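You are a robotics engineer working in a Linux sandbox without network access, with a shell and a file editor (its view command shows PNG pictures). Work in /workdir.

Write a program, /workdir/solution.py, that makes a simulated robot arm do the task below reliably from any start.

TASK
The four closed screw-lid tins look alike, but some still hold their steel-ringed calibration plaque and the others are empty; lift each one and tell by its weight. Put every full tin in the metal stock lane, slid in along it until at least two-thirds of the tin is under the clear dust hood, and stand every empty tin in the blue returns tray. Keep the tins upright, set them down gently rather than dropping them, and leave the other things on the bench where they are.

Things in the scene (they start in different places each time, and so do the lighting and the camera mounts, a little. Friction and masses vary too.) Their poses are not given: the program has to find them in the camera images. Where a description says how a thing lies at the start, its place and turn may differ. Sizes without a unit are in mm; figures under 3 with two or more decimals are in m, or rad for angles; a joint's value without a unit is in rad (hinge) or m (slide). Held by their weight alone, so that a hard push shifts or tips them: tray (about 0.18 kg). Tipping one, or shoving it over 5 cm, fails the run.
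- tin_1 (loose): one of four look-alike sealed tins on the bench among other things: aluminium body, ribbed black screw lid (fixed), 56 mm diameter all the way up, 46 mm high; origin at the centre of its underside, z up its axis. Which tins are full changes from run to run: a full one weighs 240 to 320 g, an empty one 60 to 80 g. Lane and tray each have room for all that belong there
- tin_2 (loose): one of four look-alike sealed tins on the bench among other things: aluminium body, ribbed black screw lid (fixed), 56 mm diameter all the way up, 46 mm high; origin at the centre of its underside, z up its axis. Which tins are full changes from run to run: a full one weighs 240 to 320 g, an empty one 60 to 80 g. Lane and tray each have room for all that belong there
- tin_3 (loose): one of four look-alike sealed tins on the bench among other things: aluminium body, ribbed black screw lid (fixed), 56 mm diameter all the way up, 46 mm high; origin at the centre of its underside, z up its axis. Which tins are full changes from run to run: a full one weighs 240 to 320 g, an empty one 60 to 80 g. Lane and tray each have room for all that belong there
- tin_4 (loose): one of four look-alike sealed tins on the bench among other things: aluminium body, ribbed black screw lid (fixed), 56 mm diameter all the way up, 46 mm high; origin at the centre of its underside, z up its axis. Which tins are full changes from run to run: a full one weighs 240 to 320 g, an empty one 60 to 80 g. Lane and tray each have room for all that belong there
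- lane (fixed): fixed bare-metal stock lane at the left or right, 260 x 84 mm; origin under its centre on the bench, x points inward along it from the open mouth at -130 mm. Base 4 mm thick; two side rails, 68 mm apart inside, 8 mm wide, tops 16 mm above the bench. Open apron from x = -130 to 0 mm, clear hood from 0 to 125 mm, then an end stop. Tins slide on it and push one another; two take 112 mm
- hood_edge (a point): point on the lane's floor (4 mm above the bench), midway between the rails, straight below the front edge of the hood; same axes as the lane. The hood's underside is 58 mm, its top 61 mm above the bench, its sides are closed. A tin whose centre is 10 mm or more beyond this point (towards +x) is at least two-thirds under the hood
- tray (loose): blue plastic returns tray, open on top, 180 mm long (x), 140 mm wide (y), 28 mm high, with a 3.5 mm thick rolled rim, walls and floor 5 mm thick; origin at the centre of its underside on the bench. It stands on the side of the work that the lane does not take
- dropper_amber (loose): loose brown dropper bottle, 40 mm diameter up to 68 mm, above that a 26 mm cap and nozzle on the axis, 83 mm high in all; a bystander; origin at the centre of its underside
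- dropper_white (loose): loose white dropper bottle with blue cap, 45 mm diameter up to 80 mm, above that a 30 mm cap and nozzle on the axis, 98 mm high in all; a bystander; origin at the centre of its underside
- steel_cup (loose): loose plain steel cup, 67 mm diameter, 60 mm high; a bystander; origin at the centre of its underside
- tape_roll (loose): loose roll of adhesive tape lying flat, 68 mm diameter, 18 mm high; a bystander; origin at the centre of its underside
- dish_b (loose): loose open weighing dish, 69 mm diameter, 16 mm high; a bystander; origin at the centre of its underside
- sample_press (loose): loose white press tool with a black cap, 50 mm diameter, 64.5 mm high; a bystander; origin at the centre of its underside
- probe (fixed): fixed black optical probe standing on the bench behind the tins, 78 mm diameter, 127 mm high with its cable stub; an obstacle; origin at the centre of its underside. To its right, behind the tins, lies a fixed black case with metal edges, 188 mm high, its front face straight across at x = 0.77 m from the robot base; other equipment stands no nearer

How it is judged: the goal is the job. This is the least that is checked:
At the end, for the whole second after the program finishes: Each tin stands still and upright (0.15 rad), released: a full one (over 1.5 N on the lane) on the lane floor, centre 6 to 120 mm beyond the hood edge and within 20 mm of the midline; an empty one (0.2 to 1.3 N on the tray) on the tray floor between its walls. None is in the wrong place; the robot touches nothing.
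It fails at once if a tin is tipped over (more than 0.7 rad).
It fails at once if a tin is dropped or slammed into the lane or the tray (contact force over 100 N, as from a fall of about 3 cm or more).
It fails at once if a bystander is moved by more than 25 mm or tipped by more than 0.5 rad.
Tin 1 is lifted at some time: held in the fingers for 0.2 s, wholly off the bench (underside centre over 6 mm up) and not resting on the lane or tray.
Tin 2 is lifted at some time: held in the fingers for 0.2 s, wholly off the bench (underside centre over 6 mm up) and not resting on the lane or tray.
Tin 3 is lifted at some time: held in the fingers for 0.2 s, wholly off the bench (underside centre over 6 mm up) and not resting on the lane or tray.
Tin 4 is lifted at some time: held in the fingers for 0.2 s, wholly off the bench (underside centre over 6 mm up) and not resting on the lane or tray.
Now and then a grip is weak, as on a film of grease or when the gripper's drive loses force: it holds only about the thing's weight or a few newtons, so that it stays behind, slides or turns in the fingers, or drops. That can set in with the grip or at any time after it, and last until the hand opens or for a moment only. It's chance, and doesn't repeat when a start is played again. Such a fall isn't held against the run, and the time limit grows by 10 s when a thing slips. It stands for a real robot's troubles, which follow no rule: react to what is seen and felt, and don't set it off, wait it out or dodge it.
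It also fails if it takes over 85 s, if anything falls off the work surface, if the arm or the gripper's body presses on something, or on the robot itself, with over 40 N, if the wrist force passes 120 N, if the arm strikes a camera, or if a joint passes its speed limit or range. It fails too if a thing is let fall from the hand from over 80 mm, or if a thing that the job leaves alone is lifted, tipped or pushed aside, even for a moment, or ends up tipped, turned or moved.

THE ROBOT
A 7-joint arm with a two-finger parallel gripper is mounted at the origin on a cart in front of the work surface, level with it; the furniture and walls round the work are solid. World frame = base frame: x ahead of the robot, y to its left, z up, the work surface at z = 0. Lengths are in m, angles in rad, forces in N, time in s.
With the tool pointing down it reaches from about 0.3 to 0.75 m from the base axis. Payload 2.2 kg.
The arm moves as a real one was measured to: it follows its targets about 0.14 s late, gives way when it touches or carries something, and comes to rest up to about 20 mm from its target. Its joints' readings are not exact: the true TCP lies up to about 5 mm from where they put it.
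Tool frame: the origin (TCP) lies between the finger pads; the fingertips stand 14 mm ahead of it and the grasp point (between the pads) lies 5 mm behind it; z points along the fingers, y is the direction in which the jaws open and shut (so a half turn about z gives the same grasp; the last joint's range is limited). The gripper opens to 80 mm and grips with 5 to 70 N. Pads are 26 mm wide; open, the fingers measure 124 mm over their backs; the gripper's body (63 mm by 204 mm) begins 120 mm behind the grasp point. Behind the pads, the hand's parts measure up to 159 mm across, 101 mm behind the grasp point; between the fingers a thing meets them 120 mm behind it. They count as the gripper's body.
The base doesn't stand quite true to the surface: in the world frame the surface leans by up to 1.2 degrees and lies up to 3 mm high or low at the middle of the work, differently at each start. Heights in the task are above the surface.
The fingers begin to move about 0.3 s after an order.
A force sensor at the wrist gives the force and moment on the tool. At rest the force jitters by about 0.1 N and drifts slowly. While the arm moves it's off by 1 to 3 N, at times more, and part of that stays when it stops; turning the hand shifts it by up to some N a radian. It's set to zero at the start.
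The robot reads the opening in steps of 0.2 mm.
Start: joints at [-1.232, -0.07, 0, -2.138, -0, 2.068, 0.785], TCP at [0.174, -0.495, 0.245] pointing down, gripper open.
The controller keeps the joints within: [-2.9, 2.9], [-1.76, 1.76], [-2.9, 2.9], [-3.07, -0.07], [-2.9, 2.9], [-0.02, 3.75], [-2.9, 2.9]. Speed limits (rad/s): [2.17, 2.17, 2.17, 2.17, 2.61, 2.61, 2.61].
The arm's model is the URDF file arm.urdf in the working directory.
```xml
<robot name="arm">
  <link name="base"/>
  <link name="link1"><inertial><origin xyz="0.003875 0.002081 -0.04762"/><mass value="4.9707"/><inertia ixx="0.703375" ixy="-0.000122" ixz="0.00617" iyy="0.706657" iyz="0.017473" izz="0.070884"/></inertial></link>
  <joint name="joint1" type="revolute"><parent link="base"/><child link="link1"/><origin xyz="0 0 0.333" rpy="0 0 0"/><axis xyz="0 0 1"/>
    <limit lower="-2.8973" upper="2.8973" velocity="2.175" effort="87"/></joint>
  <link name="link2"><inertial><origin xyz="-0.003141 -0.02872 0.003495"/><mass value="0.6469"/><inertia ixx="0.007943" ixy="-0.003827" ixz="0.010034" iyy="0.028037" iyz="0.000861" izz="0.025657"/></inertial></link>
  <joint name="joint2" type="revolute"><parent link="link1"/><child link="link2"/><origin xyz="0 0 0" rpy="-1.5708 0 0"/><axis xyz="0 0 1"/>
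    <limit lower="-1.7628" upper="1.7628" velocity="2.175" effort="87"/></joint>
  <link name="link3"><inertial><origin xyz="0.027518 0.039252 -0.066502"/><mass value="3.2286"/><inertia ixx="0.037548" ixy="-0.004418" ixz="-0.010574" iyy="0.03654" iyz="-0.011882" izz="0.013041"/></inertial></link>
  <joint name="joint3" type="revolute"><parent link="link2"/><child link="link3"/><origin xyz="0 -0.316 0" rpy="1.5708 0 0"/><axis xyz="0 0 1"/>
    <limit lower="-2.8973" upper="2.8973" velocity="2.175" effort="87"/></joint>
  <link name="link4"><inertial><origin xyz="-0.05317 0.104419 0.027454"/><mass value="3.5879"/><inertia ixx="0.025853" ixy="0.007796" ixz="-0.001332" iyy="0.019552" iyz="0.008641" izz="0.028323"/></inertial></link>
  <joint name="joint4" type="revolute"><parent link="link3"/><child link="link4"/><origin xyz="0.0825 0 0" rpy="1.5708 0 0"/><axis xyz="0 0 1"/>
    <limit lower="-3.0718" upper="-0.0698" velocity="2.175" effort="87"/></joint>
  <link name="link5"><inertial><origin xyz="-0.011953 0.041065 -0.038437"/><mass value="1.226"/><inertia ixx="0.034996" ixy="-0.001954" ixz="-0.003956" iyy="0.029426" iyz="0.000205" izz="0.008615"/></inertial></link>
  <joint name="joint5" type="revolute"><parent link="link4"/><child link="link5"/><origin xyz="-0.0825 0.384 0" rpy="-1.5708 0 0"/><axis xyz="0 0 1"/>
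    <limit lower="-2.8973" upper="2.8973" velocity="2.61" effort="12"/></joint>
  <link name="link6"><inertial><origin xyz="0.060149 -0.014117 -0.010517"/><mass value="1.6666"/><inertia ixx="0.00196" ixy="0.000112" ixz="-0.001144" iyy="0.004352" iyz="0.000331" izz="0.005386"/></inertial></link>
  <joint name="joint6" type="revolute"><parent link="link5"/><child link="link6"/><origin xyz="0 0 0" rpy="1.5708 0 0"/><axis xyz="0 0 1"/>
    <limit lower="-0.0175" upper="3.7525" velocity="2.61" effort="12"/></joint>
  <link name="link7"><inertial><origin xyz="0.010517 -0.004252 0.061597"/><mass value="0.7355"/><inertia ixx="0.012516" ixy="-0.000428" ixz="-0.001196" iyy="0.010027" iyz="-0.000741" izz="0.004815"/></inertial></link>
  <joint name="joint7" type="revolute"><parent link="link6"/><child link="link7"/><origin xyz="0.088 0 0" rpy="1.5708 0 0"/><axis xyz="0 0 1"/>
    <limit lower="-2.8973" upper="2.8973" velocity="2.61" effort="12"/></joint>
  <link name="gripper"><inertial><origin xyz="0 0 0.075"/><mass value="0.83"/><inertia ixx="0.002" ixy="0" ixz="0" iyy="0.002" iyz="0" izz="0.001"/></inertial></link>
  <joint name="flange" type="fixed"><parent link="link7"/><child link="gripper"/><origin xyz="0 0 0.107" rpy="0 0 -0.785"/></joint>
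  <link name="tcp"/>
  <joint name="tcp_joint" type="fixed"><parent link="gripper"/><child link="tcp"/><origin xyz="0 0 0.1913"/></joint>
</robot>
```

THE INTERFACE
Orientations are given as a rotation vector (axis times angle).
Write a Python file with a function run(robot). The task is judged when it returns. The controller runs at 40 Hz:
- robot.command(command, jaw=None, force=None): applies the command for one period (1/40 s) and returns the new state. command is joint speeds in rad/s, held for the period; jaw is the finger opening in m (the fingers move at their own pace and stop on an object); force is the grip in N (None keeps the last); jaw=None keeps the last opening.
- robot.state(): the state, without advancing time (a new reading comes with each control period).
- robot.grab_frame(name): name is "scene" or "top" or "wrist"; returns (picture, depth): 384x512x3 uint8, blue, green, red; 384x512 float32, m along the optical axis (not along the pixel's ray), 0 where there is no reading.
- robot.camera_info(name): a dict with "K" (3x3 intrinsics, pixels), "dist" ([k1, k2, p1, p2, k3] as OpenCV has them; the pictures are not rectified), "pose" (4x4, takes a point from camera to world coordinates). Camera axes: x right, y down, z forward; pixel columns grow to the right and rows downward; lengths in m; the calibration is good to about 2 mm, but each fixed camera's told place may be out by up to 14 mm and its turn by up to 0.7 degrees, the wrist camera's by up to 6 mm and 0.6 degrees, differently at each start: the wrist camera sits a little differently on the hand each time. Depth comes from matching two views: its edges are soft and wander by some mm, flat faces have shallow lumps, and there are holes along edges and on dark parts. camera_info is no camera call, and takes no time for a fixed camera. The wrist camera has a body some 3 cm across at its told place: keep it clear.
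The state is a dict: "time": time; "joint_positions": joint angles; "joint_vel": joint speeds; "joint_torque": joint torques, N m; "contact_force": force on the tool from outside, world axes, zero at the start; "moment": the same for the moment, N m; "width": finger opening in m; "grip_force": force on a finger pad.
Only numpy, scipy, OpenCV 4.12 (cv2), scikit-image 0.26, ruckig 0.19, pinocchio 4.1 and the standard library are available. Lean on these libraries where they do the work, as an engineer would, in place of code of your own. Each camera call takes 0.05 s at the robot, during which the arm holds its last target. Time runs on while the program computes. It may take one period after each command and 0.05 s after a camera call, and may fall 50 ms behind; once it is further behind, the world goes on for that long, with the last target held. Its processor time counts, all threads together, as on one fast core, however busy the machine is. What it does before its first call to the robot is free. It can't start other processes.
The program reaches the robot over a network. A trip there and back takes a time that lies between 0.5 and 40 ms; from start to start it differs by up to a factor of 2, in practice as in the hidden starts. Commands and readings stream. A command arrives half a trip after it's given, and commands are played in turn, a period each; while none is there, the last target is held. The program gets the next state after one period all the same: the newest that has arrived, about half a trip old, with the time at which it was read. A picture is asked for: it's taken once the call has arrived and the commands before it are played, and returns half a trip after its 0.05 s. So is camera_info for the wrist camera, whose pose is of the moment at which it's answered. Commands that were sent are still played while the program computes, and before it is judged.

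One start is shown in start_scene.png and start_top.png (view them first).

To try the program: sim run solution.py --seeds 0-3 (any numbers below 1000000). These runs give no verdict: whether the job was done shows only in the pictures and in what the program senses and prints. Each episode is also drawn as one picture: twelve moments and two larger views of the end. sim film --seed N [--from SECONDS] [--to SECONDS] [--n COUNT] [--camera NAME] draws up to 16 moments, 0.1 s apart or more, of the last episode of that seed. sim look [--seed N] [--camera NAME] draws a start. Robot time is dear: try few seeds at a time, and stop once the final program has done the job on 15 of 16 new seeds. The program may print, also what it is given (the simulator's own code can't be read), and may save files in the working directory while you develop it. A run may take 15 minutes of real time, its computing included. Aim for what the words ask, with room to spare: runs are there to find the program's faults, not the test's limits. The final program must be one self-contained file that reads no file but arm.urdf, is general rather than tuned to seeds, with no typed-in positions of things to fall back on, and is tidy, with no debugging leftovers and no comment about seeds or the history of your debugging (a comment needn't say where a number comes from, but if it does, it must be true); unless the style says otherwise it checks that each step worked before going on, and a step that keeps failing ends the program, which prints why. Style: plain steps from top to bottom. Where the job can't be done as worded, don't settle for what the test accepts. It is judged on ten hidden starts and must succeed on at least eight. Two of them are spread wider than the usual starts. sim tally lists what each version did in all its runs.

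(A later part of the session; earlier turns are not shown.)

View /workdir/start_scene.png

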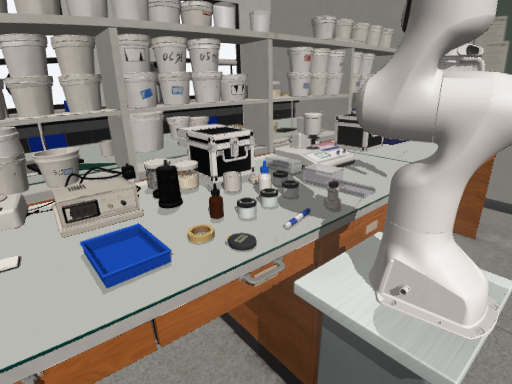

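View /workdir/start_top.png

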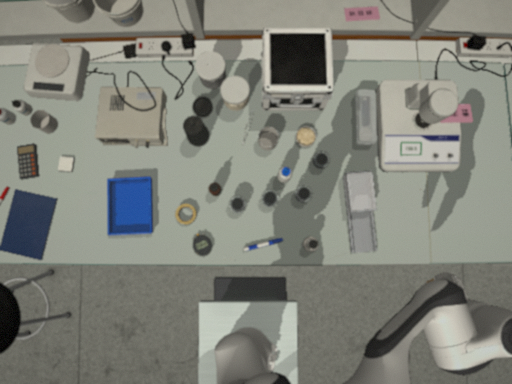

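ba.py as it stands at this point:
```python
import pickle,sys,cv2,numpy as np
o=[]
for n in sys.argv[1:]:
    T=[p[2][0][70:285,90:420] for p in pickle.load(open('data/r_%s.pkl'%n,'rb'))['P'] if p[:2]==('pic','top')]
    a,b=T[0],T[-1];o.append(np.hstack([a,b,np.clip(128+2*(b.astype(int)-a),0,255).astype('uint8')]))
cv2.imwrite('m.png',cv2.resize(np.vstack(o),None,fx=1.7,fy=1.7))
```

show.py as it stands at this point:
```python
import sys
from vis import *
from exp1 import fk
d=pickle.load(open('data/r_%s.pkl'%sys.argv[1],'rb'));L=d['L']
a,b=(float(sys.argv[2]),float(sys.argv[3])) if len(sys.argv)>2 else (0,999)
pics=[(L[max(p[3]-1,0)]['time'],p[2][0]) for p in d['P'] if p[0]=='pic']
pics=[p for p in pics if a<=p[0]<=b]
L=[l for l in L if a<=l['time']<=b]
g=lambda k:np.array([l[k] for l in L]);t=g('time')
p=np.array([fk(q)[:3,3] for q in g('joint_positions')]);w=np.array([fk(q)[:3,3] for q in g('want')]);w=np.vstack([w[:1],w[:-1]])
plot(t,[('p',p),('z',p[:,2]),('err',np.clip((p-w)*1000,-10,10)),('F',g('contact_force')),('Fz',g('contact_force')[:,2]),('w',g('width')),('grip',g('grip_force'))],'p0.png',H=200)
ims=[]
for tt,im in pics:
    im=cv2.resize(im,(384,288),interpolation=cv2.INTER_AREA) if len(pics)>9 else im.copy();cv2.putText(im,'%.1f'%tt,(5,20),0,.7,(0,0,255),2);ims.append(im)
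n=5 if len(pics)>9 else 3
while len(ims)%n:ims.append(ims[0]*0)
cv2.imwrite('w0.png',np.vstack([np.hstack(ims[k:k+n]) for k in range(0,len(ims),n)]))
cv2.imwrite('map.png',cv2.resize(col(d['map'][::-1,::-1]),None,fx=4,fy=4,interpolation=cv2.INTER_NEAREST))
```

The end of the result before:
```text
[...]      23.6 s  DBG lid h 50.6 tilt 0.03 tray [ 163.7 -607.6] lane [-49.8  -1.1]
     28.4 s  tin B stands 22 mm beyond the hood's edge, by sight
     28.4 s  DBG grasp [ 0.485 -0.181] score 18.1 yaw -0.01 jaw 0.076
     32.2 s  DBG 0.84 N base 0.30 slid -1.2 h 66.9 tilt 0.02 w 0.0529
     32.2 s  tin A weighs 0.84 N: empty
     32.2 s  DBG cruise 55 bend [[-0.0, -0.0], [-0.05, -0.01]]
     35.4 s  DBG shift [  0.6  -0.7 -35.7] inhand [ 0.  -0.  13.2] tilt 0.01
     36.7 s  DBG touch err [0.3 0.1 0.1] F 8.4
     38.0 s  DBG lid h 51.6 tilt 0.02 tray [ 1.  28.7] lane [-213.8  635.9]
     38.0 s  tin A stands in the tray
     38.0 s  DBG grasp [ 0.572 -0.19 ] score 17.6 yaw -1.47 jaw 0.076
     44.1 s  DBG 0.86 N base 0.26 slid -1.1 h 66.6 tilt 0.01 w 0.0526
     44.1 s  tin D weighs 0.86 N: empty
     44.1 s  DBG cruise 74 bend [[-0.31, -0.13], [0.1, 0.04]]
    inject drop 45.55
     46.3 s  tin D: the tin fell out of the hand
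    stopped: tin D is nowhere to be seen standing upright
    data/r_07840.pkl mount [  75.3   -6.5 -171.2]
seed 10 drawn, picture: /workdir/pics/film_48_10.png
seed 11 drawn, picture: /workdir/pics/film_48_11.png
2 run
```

```bash
cd /workdir; python3 ba.py 48224 58752 07840; python3 show.py 07840 43 60
```

View /workdir/m.png

View /workdir/w0.png

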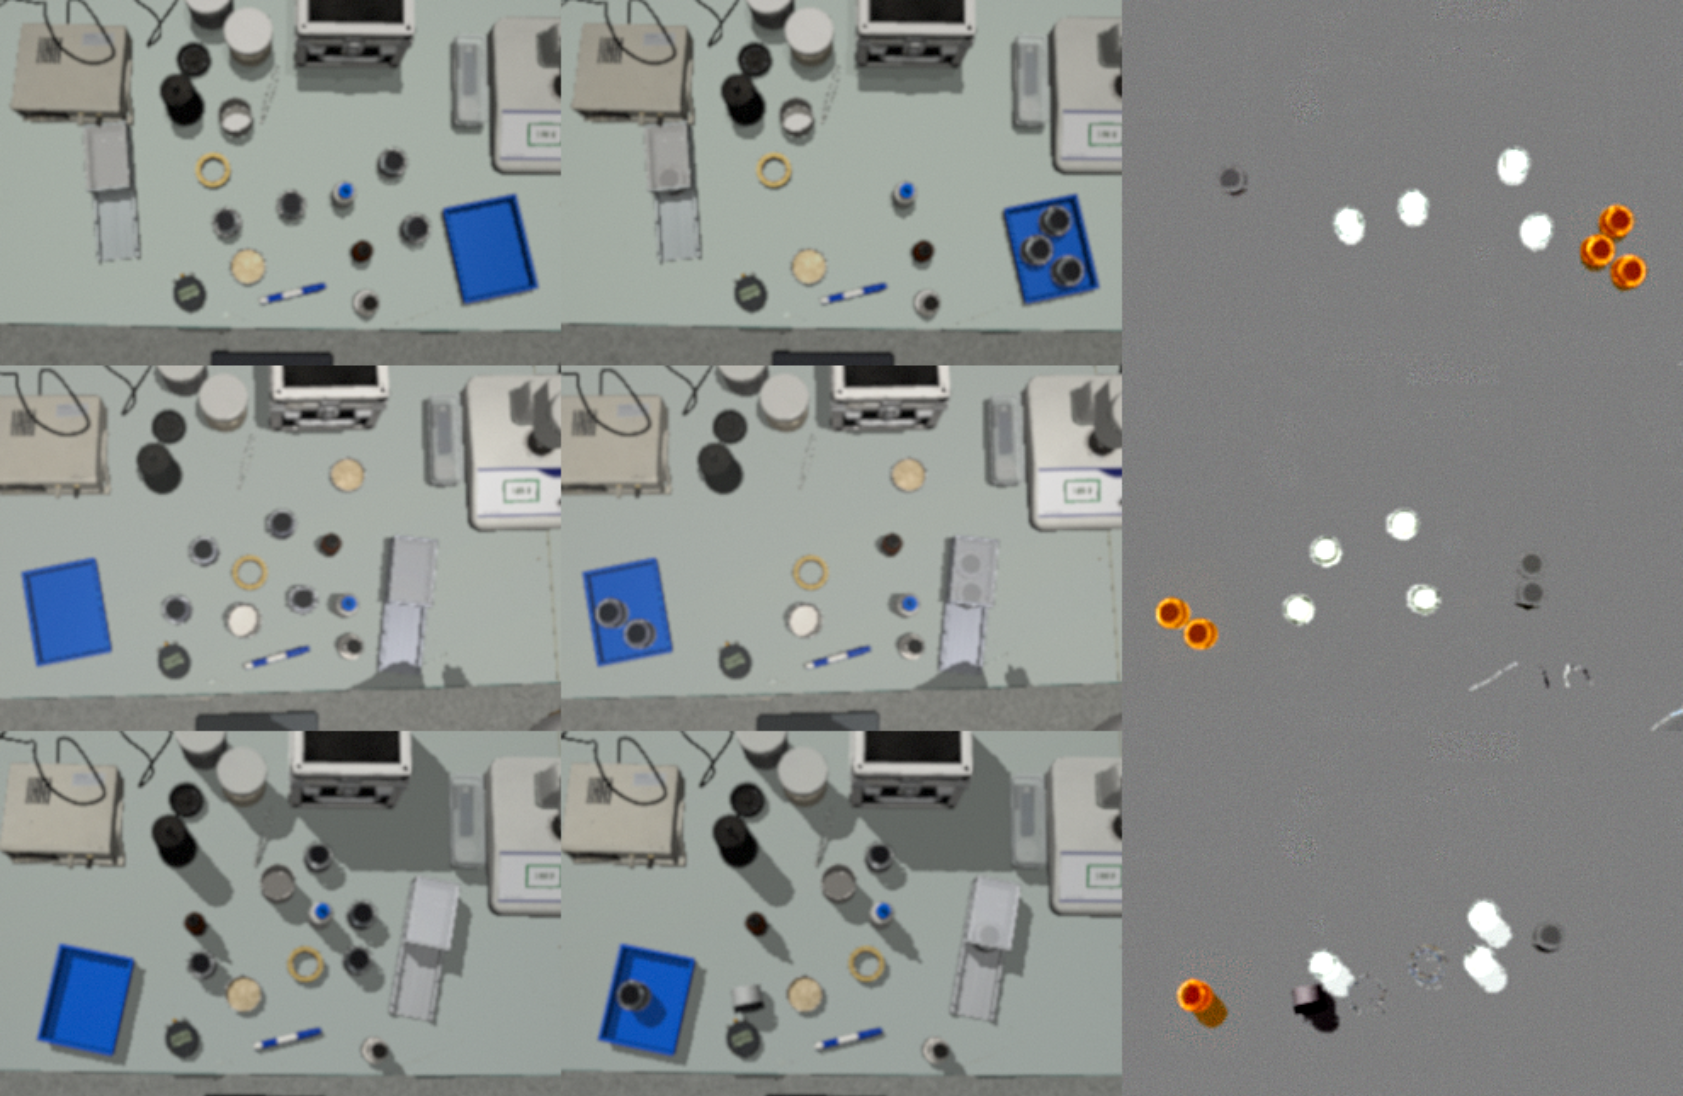

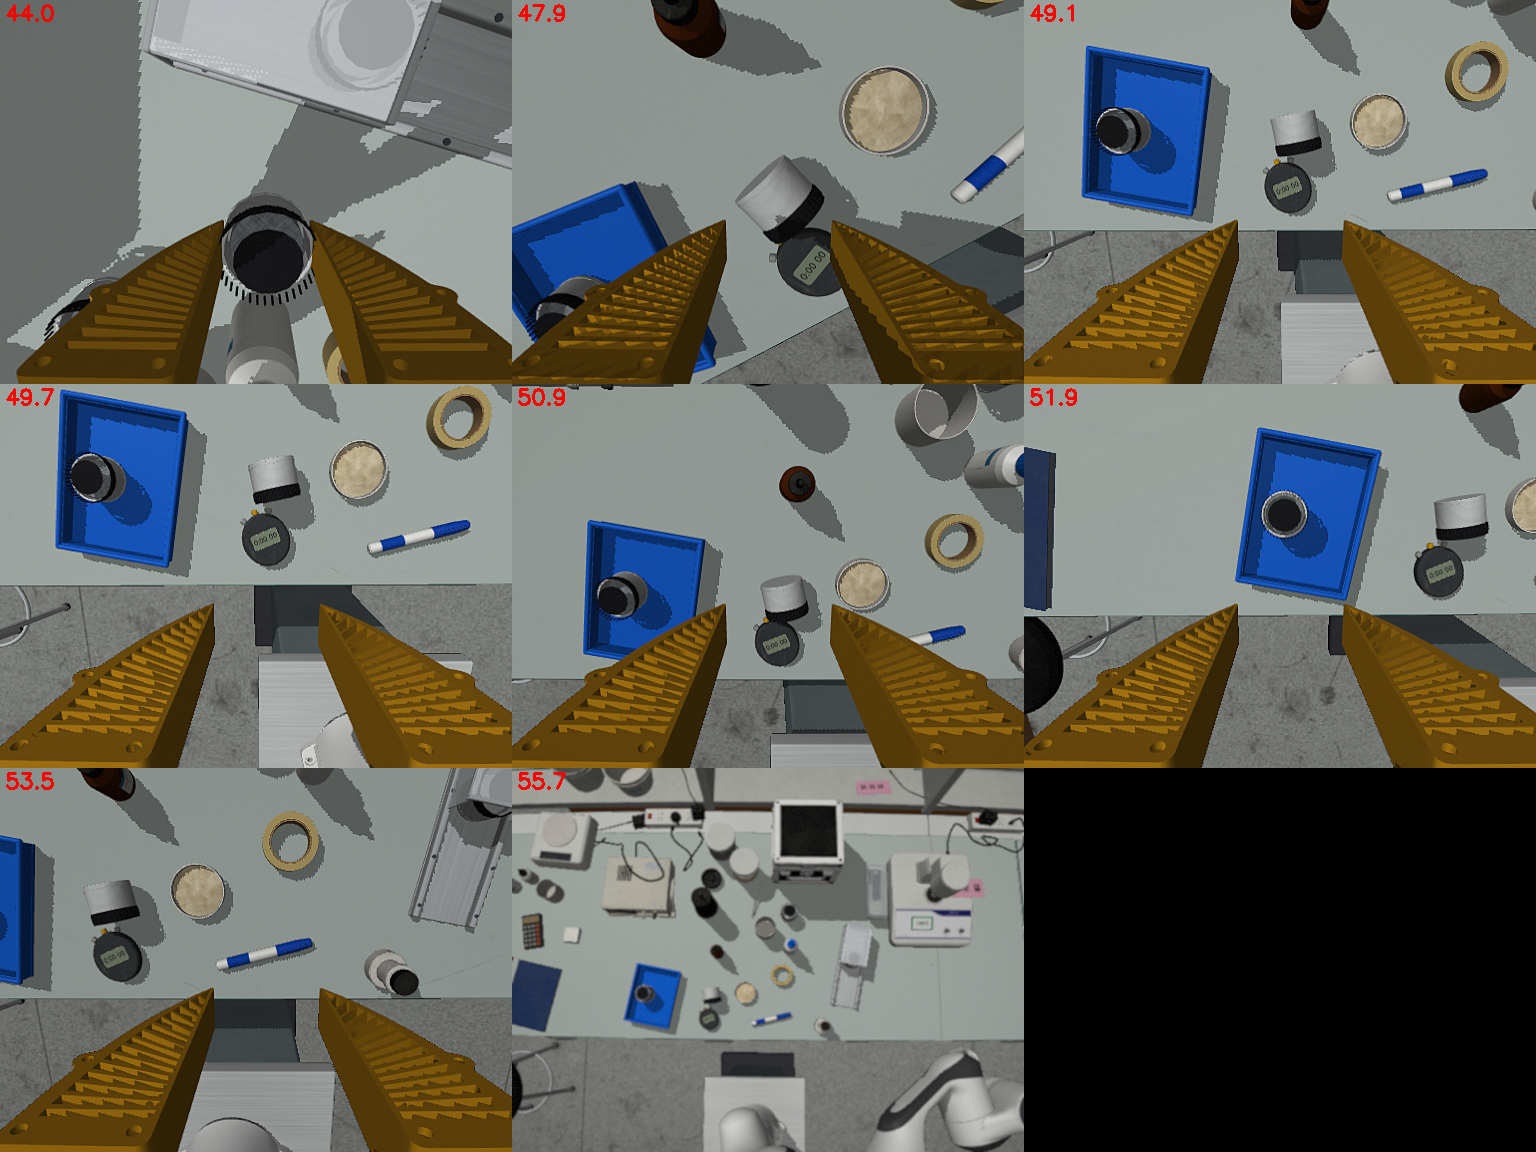

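```bash
cd /workdir; python3 show.py 58752 6 24; cat > t8.py <<'E'
import pickle,glob,numpy as np
np.set_printoptions(precision=2,suppress=True,linewidth=150)
R=[]
for f in sorted(glob.glob('data/r_*')):
    d=pickle.load(open(f,'rb'));L=d['L'];g=lambda k:np.array([l[k] for l in L])
    t,j,F,u=g('time'),g('jaw').astype(float),g('contact_force')[:,2],abs(g('u')).max(1)
    pics=np.array([p[3] for p in d['P'] if p[0]=='pic'])
    for a in np.where((j[1:]==0)&(j[:-1]>0))[0]:
        k=pics[pics>a][0];z=np.where(u[:k]==0)[0][-1];w=F[z-15:z+1]
        h=pics[pics<=a][-1]
        R.append((F[a+1:a+13].mean(),F[a+1:a+17].mean(),F[a+7:a+17].mean(),w.mean(),w.std(),F[h-2:h+2].mean(),np.median(F[max(h-60,0):a]),F[a+1:a+13].std()))
R=np.array(R);e=R[(R[:,3]>-1.5)&(R[:,3]<-.35)];fl=R[R[:,3]<-1.5]
print(len(e),e.mean(0),e.std(0))
for i in (0,1,2,5,6):print(i,(e[:,i]-e[:,3]).mean(),(e[:,i]-e[:,3]).std(),(fl[:,i]-fl[:,3]).mean(),(fl[:,i]-fl[:,3]).min())
print(np.sort(-e[:,3]),np.sort(-fl[:,3]))
E
python3 t8.py
```

View /workdir/p0.png

```text
25 [ 0.08  0.07  0.07 -0.77  0.18  0.02  0.01  0.17] [0.12 0.12 0.13 0.15 0.03 0.15 0.12 0.05]
0 0.8528406206979484 0.14576886752018844 2.748974116445553 0.6512324746323594
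1 0.8457660816367165 0.1442500831488228 2.7631234822848914 1.1823815831070448
2 0.8427073533163519 0.1517469434430354 2.823194606906384 2.3739608962506944
5 0.7957035259488731 0.16033875133602923 2.7455234645940196 0.04592970753855008
6 0.77998787793524 0.14645631787407365 2.7105227396834226 0.17620776912582947
[0.52 0.53 0.59 0.6  0.61 0.65 0.65 0.65 0.68 0.73 0.75 0.75 0.76 0.76 0.79 0.82 0.83 0.83 0.83 0.9  0.92 1.   1.02 1.03 1.08] [2.38 2.42 2.6  2.65 2.66 2.71 2.71 2.72 2.76 2.77 2.81 2.82 2.83 2.83 2.85 2.87 2.88 2.91 2.94 2.94 3.07 3.09 3.09 3.12 3.12]
```

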